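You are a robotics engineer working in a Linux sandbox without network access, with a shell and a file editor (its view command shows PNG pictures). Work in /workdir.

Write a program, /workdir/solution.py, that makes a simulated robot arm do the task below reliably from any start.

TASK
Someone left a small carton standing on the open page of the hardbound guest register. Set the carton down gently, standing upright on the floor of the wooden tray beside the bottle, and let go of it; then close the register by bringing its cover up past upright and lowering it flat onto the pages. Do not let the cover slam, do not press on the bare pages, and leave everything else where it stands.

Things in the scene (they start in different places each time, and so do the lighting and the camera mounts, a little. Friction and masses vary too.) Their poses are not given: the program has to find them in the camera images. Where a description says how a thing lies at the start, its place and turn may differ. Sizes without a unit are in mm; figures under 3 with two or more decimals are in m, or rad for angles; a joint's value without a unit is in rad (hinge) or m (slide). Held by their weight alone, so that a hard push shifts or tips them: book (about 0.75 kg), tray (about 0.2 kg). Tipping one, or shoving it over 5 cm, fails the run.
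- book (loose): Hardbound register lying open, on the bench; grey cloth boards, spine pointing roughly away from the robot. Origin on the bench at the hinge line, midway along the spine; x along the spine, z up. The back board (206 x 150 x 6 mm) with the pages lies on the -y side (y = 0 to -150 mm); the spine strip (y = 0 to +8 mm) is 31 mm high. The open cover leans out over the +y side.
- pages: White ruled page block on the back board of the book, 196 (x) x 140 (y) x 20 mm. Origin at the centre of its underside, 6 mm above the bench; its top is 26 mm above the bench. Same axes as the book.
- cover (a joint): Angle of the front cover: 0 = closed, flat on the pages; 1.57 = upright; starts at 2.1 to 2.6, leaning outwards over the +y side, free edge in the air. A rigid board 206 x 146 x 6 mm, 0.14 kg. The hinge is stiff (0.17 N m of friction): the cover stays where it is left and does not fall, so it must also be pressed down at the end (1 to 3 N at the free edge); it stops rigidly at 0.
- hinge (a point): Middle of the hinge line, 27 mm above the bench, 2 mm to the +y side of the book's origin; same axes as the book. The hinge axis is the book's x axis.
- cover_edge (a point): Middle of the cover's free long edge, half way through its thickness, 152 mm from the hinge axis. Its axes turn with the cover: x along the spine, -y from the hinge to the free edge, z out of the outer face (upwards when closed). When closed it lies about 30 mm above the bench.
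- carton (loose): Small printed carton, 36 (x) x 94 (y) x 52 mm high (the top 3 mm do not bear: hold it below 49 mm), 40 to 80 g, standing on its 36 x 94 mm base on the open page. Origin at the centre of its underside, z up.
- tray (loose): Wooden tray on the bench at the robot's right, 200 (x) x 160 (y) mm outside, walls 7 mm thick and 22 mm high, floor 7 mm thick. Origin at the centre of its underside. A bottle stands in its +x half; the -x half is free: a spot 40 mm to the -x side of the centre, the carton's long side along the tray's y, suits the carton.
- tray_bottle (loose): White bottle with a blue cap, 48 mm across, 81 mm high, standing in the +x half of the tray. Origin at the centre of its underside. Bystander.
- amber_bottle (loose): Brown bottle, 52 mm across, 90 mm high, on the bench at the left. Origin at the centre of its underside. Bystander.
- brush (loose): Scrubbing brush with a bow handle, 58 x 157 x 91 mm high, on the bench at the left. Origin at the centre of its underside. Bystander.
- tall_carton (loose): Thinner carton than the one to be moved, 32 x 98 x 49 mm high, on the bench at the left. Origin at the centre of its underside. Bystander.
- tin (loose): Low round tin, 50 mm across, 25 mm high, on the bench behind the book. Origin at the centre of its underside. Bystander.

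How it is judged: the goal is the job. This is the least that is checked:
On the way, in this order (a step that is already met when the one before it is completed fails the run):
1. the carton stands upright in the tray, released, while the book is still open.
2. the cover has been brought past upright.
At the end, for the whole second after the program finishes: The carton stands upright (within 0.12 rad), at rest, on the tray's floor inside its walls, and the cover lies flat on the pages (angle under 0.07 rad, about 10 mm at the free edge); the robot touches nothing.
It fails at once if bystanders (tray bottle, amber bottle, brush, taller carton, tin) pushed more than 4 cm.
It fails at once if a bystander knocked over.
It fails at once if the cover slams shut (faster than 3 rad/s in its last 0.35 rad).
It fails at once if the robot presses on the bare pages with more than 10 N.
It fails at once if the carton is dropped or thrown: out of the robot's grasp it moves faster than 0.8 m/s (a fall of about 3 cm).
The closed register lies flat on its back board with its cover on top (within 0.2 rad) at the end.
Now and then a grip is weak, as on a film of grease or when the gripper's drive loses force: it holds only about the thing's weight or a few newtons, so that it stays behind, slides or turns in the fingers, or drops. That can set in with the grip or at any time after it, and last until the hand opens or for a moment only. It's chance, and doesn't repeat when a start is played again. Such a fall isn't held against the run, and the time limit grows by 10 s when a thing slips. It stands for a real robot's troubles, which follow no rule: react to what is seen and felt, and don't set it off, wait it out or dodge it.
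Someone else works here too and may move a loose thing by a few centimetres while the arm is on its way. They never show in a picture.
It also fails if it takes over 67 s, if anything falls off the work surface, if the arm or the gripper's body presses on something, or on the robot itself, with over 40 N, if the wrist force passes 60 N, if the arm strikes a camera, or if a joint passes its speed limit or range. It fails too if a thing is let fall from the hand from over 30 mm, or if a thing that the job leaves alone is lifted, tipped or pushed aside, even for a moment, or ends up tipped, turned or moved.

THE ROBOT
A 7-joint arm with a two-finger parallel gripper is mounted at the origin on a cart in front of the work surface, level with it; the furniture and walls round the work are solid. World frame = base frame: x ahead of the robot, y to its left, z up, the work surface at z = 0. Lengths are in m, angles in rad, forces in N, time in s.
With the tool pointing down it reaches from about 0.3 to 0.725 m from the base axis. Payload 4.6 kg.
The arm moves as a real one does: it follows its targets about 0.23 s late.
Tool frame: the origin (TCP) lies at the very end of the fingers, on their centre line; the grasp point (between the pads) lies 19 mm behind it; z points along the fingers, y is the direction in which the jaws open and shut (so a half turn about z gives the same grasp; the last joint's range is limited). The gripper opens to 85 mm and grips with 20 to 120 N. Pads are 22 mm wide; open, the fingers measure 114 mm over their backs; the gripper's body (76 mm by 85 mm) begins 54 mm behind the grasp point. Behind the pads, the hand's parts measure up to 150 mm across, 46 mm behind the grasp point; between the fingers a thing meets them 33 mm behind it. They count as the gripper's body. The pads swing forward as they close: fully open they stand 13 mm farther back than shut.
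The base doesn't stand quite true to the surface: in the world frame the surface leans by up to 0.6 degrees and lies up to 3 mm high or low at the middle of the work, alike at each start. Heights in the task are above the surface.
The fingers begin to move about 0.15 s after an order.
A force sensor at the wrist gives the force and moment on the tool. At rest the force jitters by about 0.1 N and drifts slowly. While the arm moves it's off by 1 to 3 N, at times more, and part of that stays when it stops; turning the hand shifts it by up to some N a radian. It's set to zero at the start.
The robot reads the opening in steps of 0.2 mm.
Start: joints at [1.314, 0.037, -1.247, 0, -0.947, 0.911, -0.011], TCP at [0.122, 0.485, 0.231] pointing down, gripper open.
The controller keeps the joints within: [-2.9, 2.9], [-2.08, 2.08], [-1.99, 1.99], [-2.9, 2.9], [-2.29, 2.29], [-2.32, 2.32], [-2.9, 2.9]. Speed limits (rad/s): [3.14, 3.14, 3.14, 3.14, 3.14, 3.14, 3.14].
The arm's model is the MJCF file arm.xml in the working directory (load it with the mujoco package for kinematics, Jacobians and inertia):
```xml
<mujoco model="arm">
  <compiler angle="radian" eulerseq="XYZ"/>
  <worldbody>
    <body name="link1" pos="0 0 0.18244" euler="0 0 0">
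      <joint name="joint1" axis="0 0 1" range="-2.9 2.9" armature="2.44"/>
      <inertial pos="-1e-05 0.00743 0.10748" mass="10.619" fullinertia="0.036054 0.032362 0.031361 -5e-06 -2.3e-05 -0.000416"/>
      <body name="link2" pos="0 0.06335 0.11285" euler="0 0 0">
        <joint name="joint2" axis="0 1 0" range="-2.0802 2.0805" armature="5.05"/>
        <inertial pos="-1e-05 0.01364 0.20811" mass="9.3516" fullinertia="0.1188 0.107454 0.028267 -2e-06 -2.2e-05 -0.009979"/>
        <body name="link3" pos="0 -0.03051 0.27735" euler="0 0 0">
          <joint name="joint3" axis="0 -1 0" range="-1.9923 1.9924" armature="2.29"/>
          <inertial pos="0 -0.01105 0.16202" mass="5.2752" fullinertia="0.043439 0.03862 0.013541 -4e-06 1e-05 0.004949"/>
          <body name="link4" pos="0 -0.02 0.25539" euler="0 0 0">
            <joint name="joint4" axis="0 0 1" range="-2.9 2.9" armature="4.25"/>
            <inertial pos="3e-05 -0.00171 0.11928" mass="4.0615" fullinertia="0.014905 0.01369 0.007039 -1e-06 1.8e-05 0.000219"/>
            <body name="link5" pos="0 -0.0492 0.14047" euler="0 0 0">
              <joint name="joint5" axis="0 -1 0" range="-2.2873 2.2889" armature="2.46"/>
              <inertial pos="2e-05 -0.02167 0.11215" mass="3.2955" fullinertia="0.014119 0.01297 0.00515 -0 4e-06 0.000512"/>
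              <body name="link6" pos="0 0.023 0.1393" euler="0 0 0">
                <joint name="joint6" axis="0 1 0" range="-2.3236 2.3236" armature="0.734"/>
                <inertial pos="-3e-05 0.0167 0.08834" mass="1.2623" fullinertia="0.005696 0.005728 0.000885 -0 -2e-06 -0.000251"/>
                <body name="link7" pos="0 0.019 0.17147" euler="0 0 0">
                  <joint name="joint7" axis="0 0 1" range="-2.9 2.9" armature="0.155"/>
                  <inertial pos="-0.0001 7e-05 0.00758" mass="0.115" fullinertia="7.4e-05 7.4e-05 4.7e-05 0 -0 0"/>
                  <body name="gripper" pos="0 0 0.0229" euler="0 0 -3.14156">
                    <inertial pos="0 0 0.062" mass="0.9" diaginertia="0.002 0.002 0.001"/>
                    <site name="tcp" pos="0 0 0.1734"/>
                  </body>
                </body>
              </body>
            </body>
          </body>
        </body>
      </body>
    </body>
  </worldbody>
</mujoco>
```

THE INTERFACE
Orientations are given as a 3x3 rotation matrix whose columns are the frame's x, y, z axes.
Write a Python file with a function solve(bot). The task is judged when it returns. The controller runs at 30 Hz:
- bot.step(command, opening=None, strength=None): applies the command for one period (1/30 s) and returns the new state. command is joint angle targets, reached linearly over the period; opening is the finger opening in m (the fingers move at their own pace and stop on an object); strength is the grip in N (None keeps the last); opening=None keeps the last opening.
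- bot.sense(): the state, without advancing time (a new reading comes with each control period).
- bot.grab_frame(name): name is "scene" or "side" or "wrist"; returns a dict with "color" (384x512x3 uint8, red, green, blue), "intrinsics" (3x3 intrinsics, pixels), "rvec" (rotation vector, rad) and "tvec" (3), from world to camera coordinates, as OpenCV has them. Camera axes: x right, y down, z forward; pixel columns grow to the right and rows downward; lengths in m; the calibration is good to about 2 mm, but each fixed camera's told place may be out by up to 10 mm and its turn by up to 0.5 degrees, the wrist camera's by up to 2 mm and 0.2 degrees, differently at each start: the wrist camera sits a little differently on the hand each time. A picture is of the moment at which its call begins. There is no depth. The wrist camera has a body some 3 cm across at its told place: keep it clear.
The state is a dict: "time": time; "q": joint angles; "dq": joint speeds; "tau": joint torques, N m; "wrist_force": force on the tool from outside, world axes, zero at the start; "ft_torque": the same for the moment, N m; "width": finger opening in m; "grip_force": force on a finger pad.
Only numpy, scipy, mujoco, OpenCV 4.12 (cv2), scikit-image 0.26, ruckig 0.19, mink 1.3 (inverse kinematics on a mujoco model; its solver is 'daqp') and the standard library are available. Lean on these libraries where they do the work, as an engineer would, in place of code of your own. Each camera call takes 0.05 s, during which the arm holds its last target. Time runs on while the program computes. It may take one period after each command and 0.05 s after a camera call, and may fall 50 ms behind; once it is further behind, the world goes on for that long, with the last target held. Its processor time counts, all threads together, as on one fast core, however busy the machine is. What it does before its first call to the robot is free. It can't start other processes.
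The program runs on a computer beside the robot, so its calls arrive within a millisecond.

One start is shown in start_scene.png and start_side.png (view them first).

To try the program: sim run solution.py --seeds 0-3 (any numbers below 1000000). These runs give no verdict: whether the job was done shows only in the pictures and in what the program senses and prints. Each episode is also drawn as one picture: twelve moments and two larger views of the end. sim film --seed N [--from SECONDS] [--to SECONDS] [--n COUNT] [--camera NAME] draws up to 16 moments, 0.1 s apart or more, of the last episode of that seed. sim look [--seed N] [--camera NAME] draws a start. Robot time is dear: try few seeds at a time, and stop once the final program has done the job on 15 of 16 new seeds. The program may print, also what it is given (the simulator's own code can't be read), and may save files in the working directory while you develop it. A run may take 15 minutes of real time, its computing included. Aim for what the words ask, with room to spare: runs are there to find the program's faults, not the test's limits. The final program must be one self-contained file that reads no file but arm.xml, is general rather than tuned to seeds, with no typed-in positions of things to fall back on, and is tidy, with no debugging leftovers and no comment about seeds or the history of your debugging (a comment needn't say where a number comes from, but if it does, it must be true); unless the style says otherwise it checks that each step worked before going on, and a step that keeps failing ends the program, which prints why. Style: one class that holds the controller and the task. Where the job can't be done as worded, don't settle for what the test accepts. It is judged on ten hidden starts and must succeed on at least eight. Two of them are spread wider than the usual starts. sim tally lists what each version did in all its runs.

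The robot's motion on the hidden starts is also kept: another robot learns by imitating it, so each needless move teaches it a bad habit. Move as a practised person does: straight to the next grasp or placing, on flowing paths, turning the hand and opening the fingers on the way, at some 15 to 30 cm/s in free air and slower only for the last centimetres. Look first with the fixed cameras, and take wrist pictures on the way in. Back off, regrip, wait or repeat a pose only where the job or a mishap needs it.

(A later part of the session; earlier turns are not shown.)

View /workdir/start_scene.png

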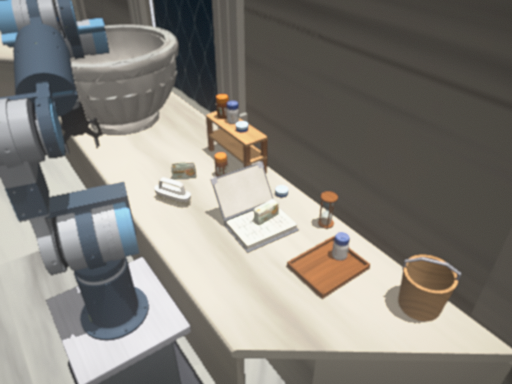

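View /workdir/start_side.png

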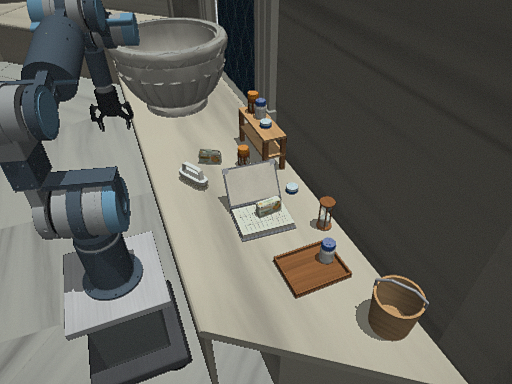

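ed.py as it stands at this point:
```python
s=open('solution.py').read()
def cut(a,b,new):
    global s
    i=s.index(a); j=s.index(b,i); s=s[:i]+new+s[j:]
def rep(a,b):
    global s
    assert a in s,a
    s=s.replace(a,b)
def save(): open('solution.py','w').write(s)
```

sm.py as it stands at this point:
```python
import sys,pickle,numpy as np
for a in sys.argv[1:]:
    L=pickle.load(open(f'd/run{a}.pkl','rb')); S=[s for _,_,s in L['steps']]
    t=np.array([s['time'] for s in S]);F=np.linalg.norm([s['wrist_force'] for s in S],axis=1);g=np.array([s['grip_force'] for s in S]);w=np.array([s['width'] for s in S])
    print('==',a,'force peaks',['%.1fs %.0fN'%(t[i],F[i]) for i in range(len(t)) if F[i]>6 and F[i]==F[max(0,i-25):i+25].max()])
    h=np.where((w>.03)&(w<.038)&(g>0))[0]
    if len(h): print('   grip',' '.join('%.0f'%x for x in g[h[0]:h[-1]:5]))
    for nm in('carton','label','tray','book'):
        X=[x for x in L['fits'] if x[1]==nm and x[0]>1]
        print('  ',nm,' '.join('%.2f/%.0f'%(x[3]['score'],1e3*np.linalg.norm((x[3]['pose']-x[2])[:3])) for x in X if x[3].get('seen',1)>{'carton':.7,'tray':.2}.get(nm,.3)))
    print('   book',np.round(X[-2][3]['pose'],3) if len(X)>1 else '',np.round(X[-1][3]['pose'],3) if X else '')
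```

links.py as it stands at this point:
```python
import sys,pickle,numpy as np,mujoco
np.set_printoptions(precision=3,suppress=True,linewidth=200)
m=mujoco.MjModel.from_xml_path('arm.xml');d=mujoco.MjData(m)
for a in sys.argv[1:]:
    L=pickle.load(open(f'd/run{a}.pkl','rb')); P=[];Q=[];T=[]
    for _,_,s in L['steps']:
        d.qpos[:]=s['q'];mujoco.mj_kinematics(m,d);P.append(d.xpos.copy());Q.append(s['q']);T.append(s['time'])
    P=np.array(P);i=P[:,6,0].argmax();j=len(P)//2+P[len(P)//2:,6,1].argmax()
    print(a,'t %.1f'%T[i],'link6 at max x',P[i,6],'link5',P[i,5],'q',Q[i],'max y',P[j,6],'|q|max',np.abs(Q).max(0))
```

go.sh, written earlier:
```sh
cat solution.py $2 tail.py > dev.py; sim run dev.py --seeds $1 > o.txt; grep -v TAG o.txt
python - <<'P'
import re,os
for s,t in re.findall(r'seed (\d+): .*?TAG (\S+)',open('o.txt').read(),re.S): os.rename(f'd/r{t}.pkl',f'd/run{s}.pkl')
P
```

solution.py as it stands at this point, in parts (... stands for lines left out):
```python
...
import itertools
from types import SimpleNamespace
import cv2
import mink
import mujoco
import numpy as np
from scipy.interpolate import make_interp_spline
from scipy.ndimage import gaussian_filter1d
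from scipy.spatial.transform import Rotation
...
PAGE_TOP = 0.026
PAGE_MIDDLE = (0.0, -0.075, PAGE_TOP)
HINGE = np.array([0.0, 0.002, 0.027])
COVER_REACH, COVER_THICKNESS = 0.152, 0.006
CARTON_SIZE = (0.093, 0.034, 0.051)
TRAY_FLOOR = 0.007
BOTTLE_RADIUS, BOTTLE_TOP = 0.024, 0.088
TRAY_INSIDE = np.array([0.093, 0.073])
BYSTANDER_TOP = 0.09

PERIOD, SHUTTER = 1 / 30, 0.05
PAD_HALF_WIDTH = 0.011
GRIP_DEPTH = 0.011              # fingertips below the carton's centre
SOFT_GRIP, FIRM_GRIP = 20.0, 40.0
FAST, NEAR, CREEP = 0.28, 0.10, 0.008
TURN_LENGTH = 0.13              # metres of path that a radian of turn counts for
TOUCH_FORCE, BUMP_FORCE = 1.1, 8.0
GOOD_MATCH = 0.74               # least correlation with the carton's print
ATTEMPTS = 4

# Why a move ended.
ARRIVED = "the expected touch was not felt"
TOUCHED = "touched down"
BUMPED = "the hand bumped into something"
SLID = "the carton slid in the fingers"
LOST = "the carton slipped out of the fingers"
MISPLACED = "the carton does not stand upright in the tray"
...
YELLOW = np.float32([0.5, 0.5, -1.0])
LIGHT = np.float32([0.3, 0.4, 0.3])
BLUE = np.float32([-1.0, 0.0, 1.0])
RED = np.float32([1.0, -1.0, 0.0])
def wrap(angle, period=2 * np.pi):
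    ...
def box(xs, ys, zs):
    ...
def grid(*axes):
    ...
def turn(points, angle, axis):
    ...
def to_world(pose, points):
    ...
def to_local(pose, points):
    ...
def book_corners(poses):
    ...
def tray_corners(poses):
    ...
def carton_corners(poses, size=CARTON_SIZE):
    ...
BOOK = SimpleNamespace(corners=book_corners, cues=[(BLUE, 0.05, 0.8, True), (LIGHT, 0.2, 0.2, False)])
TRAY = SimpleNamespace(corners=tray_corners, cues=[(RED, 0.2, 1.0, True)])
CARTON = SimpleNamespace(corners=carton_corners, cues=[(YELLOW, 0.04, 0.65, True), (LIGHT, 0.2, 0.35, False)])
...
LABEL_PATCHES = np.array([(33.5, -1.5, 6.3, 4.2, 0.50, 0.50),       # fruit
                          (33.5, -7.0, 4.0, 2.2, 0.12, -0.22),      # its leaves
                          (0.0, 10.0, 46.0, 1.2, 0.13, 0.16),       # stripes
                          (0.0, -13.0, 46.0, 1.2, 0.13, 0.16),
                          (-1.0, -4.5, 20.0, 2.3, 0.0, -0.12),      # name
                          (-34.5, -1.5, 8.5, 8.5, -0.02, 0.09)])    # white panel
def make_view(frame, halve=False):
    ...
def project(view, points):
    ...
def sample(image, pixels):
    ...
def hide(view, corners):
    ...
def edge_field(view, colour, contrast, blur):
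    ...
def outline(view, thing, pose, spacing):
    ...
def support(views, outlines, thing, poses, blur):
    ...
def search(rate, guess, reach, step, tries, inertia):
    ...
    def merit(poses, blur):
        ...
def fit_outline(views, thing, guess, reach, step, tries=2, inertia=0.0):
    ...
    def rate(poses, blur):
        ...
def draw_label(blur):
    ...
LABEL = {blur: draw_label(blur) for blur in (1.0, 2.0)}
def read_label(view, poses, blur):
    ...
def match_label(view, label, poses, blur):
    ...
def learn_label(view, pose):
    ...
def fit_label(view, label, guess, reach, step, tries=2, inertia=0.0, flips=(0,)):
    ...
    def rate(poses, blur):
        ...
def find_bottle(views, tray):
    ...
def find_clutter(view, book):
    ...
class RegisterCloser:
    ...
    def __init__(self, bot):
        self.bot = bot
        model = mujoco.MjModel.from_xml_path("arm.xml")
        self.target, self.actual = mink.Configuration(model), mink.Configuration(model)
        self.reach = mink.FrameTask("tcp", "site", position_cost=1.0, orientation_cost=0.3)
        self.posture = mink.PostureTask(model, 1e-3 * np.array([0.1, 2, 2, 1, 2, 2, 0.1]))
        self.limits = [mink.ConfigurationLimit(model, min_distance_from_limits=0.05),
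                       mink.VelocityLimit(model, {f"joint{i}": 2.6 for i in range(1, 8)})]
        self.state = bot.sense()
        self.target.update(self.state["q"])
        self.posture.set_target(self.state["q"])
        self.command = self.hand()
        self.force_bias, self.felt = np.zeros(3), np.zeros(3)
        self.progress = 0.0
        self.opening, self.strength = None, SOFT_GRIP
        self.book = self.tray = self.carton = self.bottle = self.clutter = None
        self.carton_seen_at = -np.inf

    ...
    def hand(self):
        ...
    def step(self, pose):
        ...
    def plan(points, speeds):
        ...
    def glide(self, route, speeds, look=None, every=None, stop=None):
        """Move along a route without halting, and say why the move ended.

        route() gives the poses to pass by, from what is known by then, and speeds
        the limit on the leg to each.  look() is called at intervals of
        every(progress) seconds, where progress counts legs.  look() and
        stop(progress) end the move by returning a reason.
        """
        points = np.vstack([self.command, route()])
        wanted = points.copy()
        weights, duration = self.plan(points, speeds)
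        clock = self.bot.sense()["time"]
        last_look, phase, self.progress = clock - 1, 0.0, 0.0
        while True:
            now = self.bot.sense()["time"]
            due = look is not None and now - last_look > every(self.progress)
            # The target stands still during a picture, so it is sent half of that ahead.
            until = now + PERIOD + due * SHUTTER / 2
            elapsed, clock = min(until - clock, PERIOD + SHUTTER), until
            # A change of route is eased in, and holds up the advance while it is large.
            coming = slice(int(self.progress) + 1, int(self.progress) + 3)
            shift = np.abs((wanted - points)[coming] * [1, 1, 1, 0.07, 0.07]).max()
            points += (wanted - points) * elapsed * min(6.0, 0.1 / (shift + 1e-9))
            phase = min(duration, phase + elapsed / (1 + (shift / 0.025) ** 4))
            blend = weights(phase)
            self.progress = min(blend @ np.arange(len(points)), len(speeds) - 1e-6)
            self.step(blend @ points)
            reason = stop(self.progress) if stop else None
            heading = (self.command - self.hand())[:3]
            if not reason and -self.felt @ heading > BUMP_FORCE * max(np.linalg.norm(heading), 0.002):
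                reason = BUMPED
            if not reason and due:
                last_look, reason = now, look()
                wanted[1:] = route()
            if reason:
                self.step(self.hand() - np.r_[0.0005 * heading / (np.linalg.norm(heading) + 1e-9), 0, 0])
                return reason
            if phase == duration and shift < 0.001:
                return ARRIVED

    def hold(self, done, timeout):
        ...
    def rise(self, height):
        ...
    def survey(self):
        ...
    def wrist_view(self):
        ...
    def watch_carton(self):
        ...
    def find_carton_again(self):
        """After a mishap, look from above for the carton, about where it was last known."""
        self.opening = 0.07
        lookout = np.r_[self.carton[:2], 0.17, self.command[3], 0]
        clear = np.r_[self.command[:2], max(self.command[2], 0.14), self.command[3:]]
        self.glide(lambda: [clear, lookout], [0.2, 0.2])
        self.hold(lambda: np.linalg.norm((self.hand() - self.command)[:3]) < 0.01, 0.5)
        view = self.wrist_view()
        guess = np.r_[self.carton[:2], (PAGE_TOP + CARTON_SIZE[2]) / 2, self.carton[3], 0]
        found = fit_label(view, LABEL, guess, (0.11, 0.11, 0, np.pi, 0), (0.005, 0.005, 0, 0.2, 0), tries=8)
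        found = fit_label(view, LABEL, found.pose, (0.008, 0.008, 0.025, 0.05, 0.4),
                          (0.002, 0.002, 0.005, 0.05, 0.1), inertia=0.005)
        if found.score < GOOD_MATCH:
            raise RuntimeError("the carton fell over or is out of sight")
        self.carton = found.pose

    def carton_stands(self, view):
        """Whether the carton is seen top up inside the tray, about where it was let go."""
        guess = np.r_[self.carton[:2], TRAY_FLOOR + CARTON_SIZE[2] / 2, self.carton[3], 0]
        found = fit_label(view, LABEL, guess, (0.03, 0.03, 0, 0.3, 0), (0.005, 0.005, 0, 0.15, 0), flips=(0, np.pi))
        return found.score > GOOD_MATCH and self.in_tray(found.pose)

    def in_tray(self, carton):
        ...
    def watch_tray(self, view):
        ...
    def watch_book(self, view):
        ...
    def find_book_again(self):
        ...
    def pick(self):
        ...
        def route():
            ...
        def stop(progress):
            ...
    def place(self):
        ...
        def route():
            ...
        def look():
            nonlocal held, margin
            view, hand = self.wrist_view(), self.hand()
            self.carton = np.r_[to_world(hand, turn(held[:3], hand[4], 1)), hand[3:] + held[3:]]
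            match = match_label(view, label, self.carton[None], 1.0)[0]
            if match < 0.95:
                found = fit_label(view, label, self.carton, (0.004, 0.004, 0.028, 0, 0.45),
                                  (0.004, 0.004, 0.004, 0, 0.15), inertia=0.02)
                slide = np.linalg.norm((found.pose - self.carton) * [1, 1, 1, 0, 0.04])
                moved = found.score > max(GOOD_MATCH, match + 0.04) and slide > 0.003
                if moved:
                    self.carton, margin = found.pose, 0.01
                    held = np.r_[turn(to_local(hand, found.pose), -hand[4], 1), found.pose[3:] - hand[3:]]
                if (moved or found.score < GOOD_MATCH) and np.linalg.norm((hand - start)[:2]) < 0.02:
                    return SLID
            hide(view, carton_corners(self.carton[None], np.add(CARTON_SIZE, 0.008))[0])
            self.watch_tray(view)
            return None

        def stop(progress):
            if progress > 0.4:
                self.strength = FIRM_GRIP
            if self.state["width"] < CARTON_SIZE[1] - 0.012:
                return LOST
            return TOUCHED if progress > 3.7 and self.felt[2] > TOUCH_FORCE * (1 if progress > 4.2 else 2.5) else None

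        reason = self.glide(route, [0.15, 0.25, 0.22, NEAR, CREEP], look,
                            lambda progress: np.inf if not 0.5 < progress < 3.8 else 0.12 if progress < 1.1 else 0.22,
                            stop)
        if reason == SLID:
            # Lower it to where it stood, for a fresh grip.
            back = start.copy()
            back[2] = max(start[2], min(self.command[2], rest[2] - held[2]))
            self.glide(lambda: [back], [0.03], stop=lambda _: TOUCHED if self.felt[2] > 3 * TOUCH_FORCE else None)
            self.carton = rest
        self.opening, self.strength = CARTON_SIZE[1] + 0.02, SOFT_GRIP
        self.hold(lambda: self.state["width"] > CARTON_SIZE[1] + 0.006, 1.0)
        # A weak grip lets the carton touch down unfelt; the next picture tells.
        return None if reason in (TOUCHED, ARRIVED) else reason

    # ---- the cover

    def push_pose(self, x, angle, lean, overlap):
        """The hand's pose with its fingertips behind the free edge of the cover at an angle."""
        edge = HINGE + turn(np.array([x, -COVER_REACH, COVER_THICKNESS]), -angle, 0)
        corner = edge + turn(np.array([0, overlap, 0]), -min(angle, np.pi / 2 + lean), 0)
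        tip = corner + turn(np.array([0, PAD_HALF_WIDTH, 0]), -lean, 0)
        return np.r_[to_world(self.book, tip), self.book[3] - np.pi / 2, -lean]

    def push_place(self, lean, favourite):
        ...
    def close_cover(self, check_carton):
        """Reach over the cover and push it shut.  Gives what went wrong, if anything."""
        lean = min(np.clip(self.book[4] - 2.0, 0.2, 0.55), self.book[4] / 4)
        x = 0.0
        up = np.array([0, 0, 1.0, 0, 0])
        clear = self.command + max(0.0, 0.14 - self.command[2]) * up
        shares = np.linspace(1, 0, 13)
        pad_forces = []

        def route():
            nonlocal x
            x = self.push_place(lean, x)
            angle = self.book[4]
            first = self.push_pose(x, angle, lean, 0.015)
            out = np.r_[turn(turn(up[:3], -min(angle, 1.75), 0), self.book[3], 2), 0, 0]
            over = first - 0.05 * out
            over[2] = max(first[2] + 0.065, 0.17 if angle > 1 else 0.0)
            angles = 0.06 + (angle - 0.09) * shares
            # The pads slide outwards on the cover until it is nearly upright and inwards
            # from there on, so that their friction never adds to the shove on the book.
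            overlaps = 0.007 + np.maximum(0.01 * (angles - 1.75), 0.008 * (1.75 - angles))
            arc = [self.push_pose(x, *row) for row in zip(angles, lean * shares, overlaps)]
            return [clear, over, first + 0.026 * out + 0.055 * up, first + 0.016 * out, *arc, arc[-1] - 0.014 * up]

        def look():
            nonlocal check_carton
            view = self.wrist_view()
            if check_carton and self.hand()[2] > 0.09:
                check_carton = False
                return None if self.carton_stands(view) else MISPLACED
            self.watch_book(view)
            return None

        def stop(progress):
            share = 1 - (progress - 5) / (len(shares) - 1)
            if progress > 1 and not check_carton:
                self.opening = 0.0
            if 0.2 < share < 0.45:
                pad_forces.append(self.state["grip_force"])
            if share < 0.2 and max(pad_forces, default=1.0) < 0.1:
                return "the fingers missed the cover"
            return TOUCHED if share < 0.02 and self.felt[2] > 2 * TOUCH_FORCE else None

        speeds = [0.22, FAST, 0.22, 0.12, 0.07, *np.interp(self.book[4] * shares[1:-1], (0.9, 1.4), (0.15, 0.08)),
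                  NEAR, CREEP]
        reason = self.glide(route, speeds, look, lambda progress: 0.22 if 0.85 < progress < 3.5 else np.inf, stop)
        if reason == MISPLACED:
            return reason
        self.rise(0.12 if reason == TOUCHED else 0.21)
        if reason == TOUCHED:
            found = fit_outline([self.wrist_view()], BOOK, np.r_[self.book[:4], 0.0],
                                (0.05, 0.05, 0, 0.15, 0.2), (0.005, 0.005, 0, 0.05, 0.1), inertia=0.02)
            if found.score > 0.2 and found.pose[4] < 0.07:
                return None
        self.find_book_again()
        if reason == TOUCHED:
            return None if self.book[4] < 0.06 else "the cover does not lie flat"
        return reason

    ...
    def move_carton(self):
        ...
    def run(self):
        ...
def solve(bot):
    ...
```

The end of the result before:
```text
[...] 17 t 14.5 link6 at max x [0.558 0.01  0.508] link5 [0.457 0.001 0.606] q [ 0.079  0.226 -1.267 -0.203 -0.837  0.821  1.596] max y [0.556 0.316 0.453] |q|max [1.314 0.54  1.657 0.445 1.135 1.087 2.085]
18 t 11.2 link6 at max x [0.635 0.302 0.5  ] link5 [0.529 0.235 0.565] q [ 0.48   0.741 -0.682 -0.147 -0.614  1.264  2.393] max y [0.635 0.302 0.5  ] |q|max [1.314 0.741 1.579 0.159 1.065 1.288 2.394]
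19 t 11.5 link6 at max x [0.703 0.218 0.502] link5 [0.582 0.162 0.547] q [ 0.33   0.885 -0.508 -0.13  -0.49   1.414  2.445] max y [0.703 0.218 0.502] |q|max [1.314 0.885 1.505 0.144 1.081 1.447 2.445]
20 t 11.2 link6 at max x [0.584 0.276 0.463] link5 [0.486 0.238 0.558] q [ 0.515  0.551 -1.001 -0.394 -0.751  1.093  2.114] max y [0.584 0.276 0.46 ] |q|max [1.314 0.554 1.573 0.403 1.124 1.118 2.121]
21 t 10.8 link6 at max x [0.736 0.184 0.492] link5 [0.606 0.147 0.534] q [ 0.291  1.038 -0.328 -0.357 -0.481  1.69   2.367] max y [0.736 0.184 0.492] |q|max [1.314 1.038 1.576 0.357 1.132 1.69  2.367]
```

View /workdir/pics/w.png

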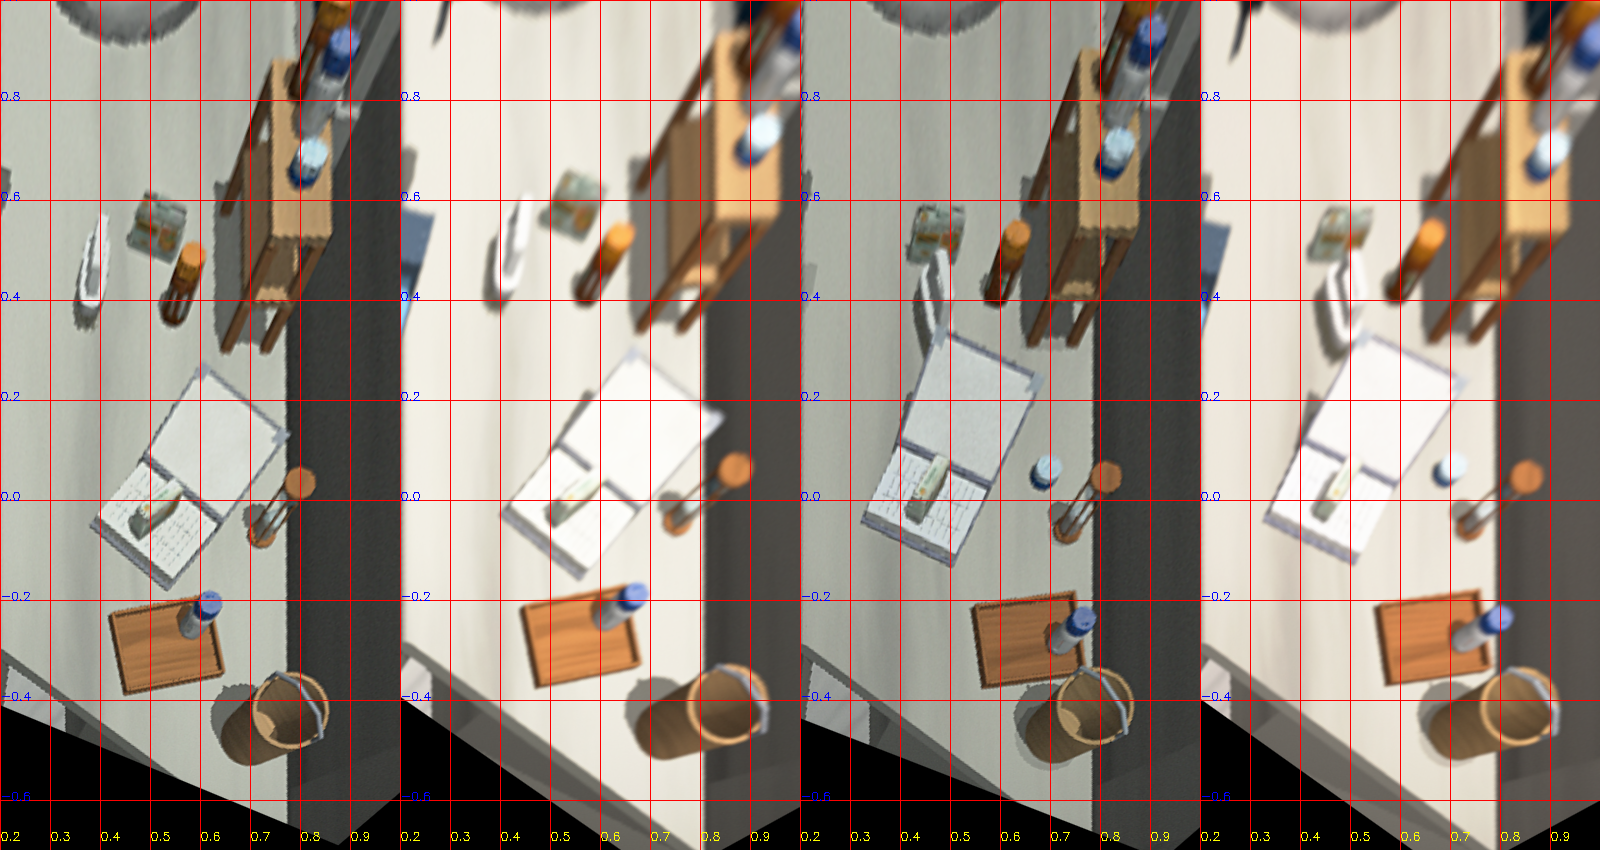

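```bash
cd /workdir; python - <<'E'
from ed import *
rep("BYSTANDER_TOP = 0.09\n","""BYSTANDER_TOP = 0.09

# Limits that keep the leaning hand and the wrist off the back wall and the shelf by it.
WRIST_MAX_X = 0.62
TIP_MAX_X = ((0.17, 0.23), (0.63, 0.555))       # at these y, these x
WRIST_TO_TIP = 0.368
""")
cut("    def push_pose","        up = np.array",'''    def push_pose(self, x, angle, lean, overlap=0.015, swivel=0.0):
        """The hand's pose with its fingertips behind the free edge of the cover at an angle."""
        slope = np.arctan(np.tan(lean) * np.cos(swivel))
        edge = HINGE + turn(np.array([x, -COVER_REACH, COVER_THICKNESS]), -angle, 0)
        corner = edge + turn(np.array([0, overlap, 0]), -min(angle, np.pi / 2 + slope), 0)
        tip = corner + turn(np.array([0, PAD_HALF_WIDTH, 0]), -slope, 0)
        return np.r_[to_world(self.book, tip), self.book[3] - np.pi / 2 + swivel, -lean]

    def push_place(self, lean, favourite):
        """Where along the cover's edge to push, clear of whatever stands behind it."""
        places = np.linspace(-0.065, 0.065, 27)
        tip = to_local(self.book, self.push_pose(0, self.book[4], lean)) + [0, 0.025, 0]
        tips = to_world(self.book, grid(places, tip[1:2], tip[2:]))
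        cost = 2 * np.abs(places - favourite)
        cost += 30 * np.maximum(0, tips[:, 0] - np.interp(tips[:, 1], *TIP_MAX_X))
        if tip[2] < BYSTANDER_TOP + 0.025:
            clutter = to_local(self.book, self.clutter)
            clutter = clutter[clutter[:, 1] < tip[1] + 0.04]
            cost += np.maximum(0, 0.045 - np.abs(clutter[:, :1] - places)).sum(0)
        return places[cost.argmin()]

    def push_swivel(self, x, lean):
        """How far to turn the hand from square with the cover so that it leans clear of the wall."""
        excess = self.push_pose(x, self.book[4], lean)[0] - WRIST_MAX_X
        heading = np.arcsin(np.clip(excess / (WRIST_TO_TIP * np.sin(lean) + 1e-6), -1, 0.1))
        return np.clip(heading - self.book[3], 0, 0.7)

    def close_cover(self, check_carton):
        """Reach over the cover and push it shut.  Gives what went wrong, if anything."""
        lean = min(np.clip(self.book[4] - 2.0, 0.2, 0.55), self.book[4] / 4)
        x = 0.0
''')
rep("first = self.push_pose(x, angle, lean, 0.015)","swivel = self.push_swivel(x, lean)\n            first = self.push_pose(x, angle, lean, swivel=swivel)")
rep("zip(angles, lean * shares, overlaps)","zip(angles, lean * shares, overlaps, swivel * shares ** 2)")
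rep("self.rise(0.12 if","self.rise(0.12 + 0.9 * abs(x) if")
rep("        self.progress = 0.0\n","");rep("self.progress","progress")
cut("            return TOUCHED if progress > 3.7","        if reason == SLID",'''            if progress > 3.7 and self.felt[2] > TOUCH_FORCE * (1 if progress > 4.2 else 2.5):
                return TOUCHED if self.hand()[2] < route()[3][2] + 0.005 else BUMPED
            return None

        def every(progress):
            return np.inf if not 0.5 < progress < 3.9 else 0.12 if progress < 1.1 else 0.22

        for _ in range(ATTEMPTS):
            reason = self.glide(route, [0.15, 0.25, 0.22, NEAR, CREEP], look, every, stop)
            if reason != BUMPED:
                break
            print("Recovering:", reason)
            start, margin = self.command.copy(), margin + 0.008
        else:
            raise RuntimeError("something is in the carton's way")
''')
rep("np.linalg.norm((hand - start)[:2]) < 0.02","np.linalg.norm((hand - rest)[:2]) < 0.02")
rep('''        guess = np.r_[self.carton[:2], TRAY_FLOOR''','''        self.watch_tray(view)
        guess = np.r_[self.carton[:2], TRAY_FLOOR''')
rep('''        guess = np.r_[self.carton[:2], (PAGE_TOP''','''        self.watch_tray(view)
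        guess = np.r_[self.carton[:2], (PAGE_TOP''')
save()
E
cat > inj_nudge.py <<'E'

_sv=RegisterCloser.survey
def _survey(self):
    _sv(self); r=np.random.default_rng(int(self.book[0]*1e6))
    def off():
        a=r.uniform(0,6.28); return np.array([.035*np.cos(a),.035*np.sin(a),0,r.uniform(-.15,.15),0])
    self.book=self.book+off(); self.tray=self.tray+off(); self._o=off(); self._n=0
RegisterCloser.survey=_survey
_wc=RegisterCloser.watch_carton
def _w(self):
    if self.hand()[2]>0.155:
        if not self._n: self.carton=self.carton+self._o; self._n=1
        self.wrist_view(); self.carton_seen_at=0.1; return
    _wc(self)
RegisterCloser.watch_carton=_w
E
cat > inj_slip.py <<'E'

_pl=RegisterCloser.place; _st=RegisterCloser.step
def _place(self):
    self._k=getattr(self,'_k',0)+1; self._on=self._k==1; self._p0=self.hand()
    try: return _pl(self)
    finally: self._on=False
def _step(self,p):
    o=self.opening
    if getattr(self,'_on',0) and o==0: self.opening=0.0375
    _st(self,p); self.opening=o
RegisterCloser.place=_place; RegisterCloser.step=_step
E
bash go.sh 21; bash go.sh 19; python sm.py 19 21; python links.py 19 21; echo NUDGE; bash go.sh 22-25 inj_nudge.py; python sm.py 22 23 24 25; echo SLIP; bash go.sh 26-27 inj_slip.py; python sm.py 26 27; sim tally | tail -4
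```

```text
seed 21: ran (18.77 s, 0.38 s of it while the program computed)
  peaks (forces smoothed over 0.04 s; joint_speed as a share of its limit): {'wrist_N': 11.89, 'joint_speed': 0.38}
  printed:
    Done: the carton stands in the tray and the register is closed.
seed 21 drawn, picture: /workdir/pics/film_61_21.png
1 run
seed 19: ran (17.46 s, 0.36 s of it while the program computed)
  peaks (forces smoothed over 0.04 s; joint_speed as a share of its limit): {'wrist_N': 11.91, 'joint_speed': 0.38}
  printed:
    Done: the carton stands in the tray and the register is closed.
seed 19 drawn, picture: /workdir/pics/film_62_19.png
1 run
== 19 force peaks ['4.8s 6N', '8.3s 8N', '15.0s 12N']
   grip 0 20 43 43 43 43 43 43 43 43 43 43 43 43 43 43 43 43 44
   carton 
   label 0.42/26 0.87/12 0.90/1 0.93/2 0.93/2 0.93/1 0.88/1 0.89/3
   tray 0.48/11 0.46/2 0.50/3 0.49/3 0.56/1 0.40/3
   book 0.52/9 0.39/2 0.39/3 0.40/2 0.34/2 0.46/2 0.55/1 0.61/8
   book [ 0.593  0.075  0.    -0.584  2.229] [ 0.59   0.068  0.    -0.561  0.041]
== 21 force peaks ['8.4s 9N', '16.4s 14N']
   grip 1 20 42 42 43 43 43 43 43 43 43 43 43 43 43 43 43 43 43 44
   carton 
   label 0.69/8 0.85/8 0.82/2 0.87/1 0.92/0 0.92/1 0.94/0 0.93/0 0.91/0 0.92/0 0.92/0 0.83/11
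   tray 0.57/9 0.58/3 0.58/2 0.47/1 0.51/1 0.58/1 0.45/1
   book 0.54/8 0.48/2 0.48/1 0.48/1 0.53/1 0.60/10
   book [ 0.561  0.005  0.    -0.706  2.564] [ 0.555 -0.003  0.    -0.662  0.031]
19 t 11.4 link6 at max x [0.637 0.26  0.52 ] link5 [0.528 0.199 0.586] q [ 0.425  0.68  -0.718 -0.146 -0.65   1.234  2.336] max y [0.636 0.262 0.508] |q|max [1.314 0.68  1.677 0.151 1.081 1.255 2.448]
21 t 11.5 link6 at max x [0.641 0.331 0.434] link5 [0.533 0.285 0.512] q [ 0.542  0.848 -0.695 -0.475 -0.607  1.283  2.078] max y [0.641 0.331 0.434] |q|max [1.314 0.849 1.745 0.482 1.132 1.294 2.286]
NUDGE
seed 22: ran (18.47 s, 0.33 s of it while the program computed)
  peaks (forces smoothed over 0.04 s; joint_speed as a share of its limit): {'wrist_N': 13.06, 'joint_speed': 0.25}
  printed:
    Done: the carton stands in the tray and the register is closed.
seed 23: ran (18.63 s, 0.32 s of it while the program computed)
  peaks (forces smoothed over 0.04 s; joint_speed as a share of its limit): {'wrist_N': 13.19, 'joint_speed': 0.38}
  printed:
    Done: the carton stands in the tray and the register is closed.
seed 24: ran (18.55 s, 0.32 s of it while the program computed)
  peaks (forces smoothed over 0.04 s; joint_speed as a share of its limit): {'wrist_N': 14.1, 'joint_speed': 0.34}
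  printed:
    Done: the carton stands in the tray and the register is closed.
seed 25: ran (17.59 s, 0.33 s of it while the program computed)
  peaks (forces smoothed over 0.04 s; joint_speed as a share of its limit): {'wrist_N': 14.21, 'joint_speed': 0.25}
  printed:
    Done: the carton stands in the tray and the register is closed.
seed 22 drawn, picture: /workdir/pics/film_66_22.png
seed 23 drawn, picture: /workdir/pics/film_66_23.png
seed 24 drawn, picture: /workdir/pics/film_66_24.png
seed 25 drawn, picture: /workdir/pics/film_66_25.png
4 run
== 22 force peaks ['8.7s 14N', '16.2s 13N']
   grip 2 20 43 43 43 43 43 43 43 43 43 43 43 43 43 43 43 43 44
   carton 
   label 0.86/29 0.90/0 0.95/0 0.90/9
   tray 0.01/1 0.59/38 0.58/1 0.57/1 0.57/2 0.53/1
   book 0.12/16 0.61/39 0.59/1 0.58/0 0.55/2 0.53/1 0.57/1 0.68/2
   book [ 0.555  0.11   0.    -0.135  2.123] [ 0.556  0.109  0.    -0.136  0.017]
== 23 force peaks ['6.7s 7N', '8.6s 11N', '9.9s 8N', '11.3s 8N', '13.1s 7N', '16.3s 17N']
   grip 0 20 43 43 43 43 43 43 43 43 43 43 43 43 43 43 43 43 43 43 44
   carton 
   label 0.92/29 0.92/1 0.92/1 0.92/9
   tray 0.55/33 0.55/1 0.55/1 0.49/1 0.56/2 0.35/2
   book 0.42/28 0.44/30 0.47/3 0.39/2 0.39/2 0.45/1 0.49/1 0.60/6
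   book [ 0.508  0.108  0.    -0.425  2.444] [ 0.507  0.102  0.    -0.391  0.039]
== 24 force peaks ['8.7s 10N', '16.4s 14N']
   grip 0 20 43 43 43 43 43 43 43 43 43 43 43 43 43 43 43 43 43 44
   carton 
   label 0.81/41 0.78/0 0.80/1 0.95/0 0.95/0 0.95/0 0.84/6
   tray 0.47/13 0.40/7 0.55/53 0.56/1 0.53/0 0.56/1 0.48/1 0.56/0 0.47/1
   book 0.33/12 0.45/31 0.48/2 0.32/2 0.32/2 0.34/2 0.33/2 0.35/1 0.35/1 0.42/1 0.61/6
   book [ 0.435 -0.033  0.     0.077  2.455] [ 0.438 -0.039  0.     0.09   0.03 ]
== 25 force peaks ['8.3s 16N', '15.5s 11N']
   grip 0 20 43 43 43 43 43 43 43 43 43 43 43 43 43 43 43 45
   carton 
   label 0.92/37 0.92/1 0.92/1 0.94/1 0.89/1 0.88/7
   tray 0.54/33 0.47/0 0.53/1 0.49/1 0.55/2 0.35/2
   book 0.03/0 0.53/34 0.47/2 0.42/2 0.43/1 0.36/1 0.37/1 0.47/0 0.63/3
   book [0.508 0.064 0.    0.123 2.159] [0.509 0.061 0.    0.125 0.033]
SLIP
seed 26: ran (19.39 s, 0.33 s of it while the program computed)
  peaks (forces smoothed over 0.04 s; joint_speed as a share of its limit): {'wrist_N': 14.14, 'joint_speed': 0.31}
  printed:
    Recovering: the carton slid in the fingers
    Done: the carton stands in the tray and the register is closed.
seed 27: ran (19.63 s, 0.42 s of it while the program computed)
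  peaks (forces smoothed over 0.04 s; joint_speed as a share of its limit): {'wrist_N': 12.44, 'joint_speed': 0.32}
  printed:
    Recovering: the carton slid in the fingers
    Done: the carton stands in the tray and the register is closed.
seed 26 drawn, picture: /workdir/pics/film_68_26.png
seed 27 drawn, picture: /workdir/pics/film_68_27.png
2 run
== 26 force peaks ['5.1s 8N', '6.5s 14N', '9.7s 14N', '17.3s 12N']
   grip 0 20 0 0 0 0 0 0 0 20 43 43 43 43 43 43 43 43 43 43 43 43 43 43 43 44
   carton 
   label 0.28/85 0.64/26 0.94/9 0.93/1 0.93/2 0.92/1 0.97/2 0.86/13
   tray 0.45/11 0.43/2 0.39/2 0.50/2 0.40/5
   book 0.48/5 0.41/3 0.41/3 0.45/3 0.49/1 0.51/2 0.65/4
   book [ 0.536  0.019  0.    -0.09   2.378] [ 0.538  0.016  0.    -0.089  0.036]
== 27 force peaks ['10.3s 11N', '17.4s 15N']
   grip 0 20 0 0 0 0 0 0 0 0 20 20 42 42 42 42 42 42 42 42 42 42 42 42 42 42 42 42 44
   carton 
   label 0.30/77 0.30/46 0.80/7 0.89/2 0.92/1 0.92/0 0.92/0 0.98/4 0.87/5
   tray 0.58/6 0.54/0 0.57/0 0.58/0 0.45/0
   book 0.62/8 0.56/1 0.58/1 0.58/2 0.67/5
   book [ 0.476  0.045  0.    -0.464  2.234] [ 0.475  0.04   0.    -0.459  0.026]
version 8, dev.py: 2 runs, on seeds 19,21; peak wrist force 12 N, highest fall 0 mm, largest shift of a thing to be left alone 0 mm
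version 9, dev.py: 4 runs, on seeds 22-25; peak wrist force 14 N, highest fall 0 mm, largest shift of a thing to be left alone 0 mm
version 10, dev.py: 2 runs, on seeds 26-27; peak wrist force 14 N, highest fall 0 mm, largest shift of a thing to be left alone 0 mm
The program as it stands hasn't run.
```

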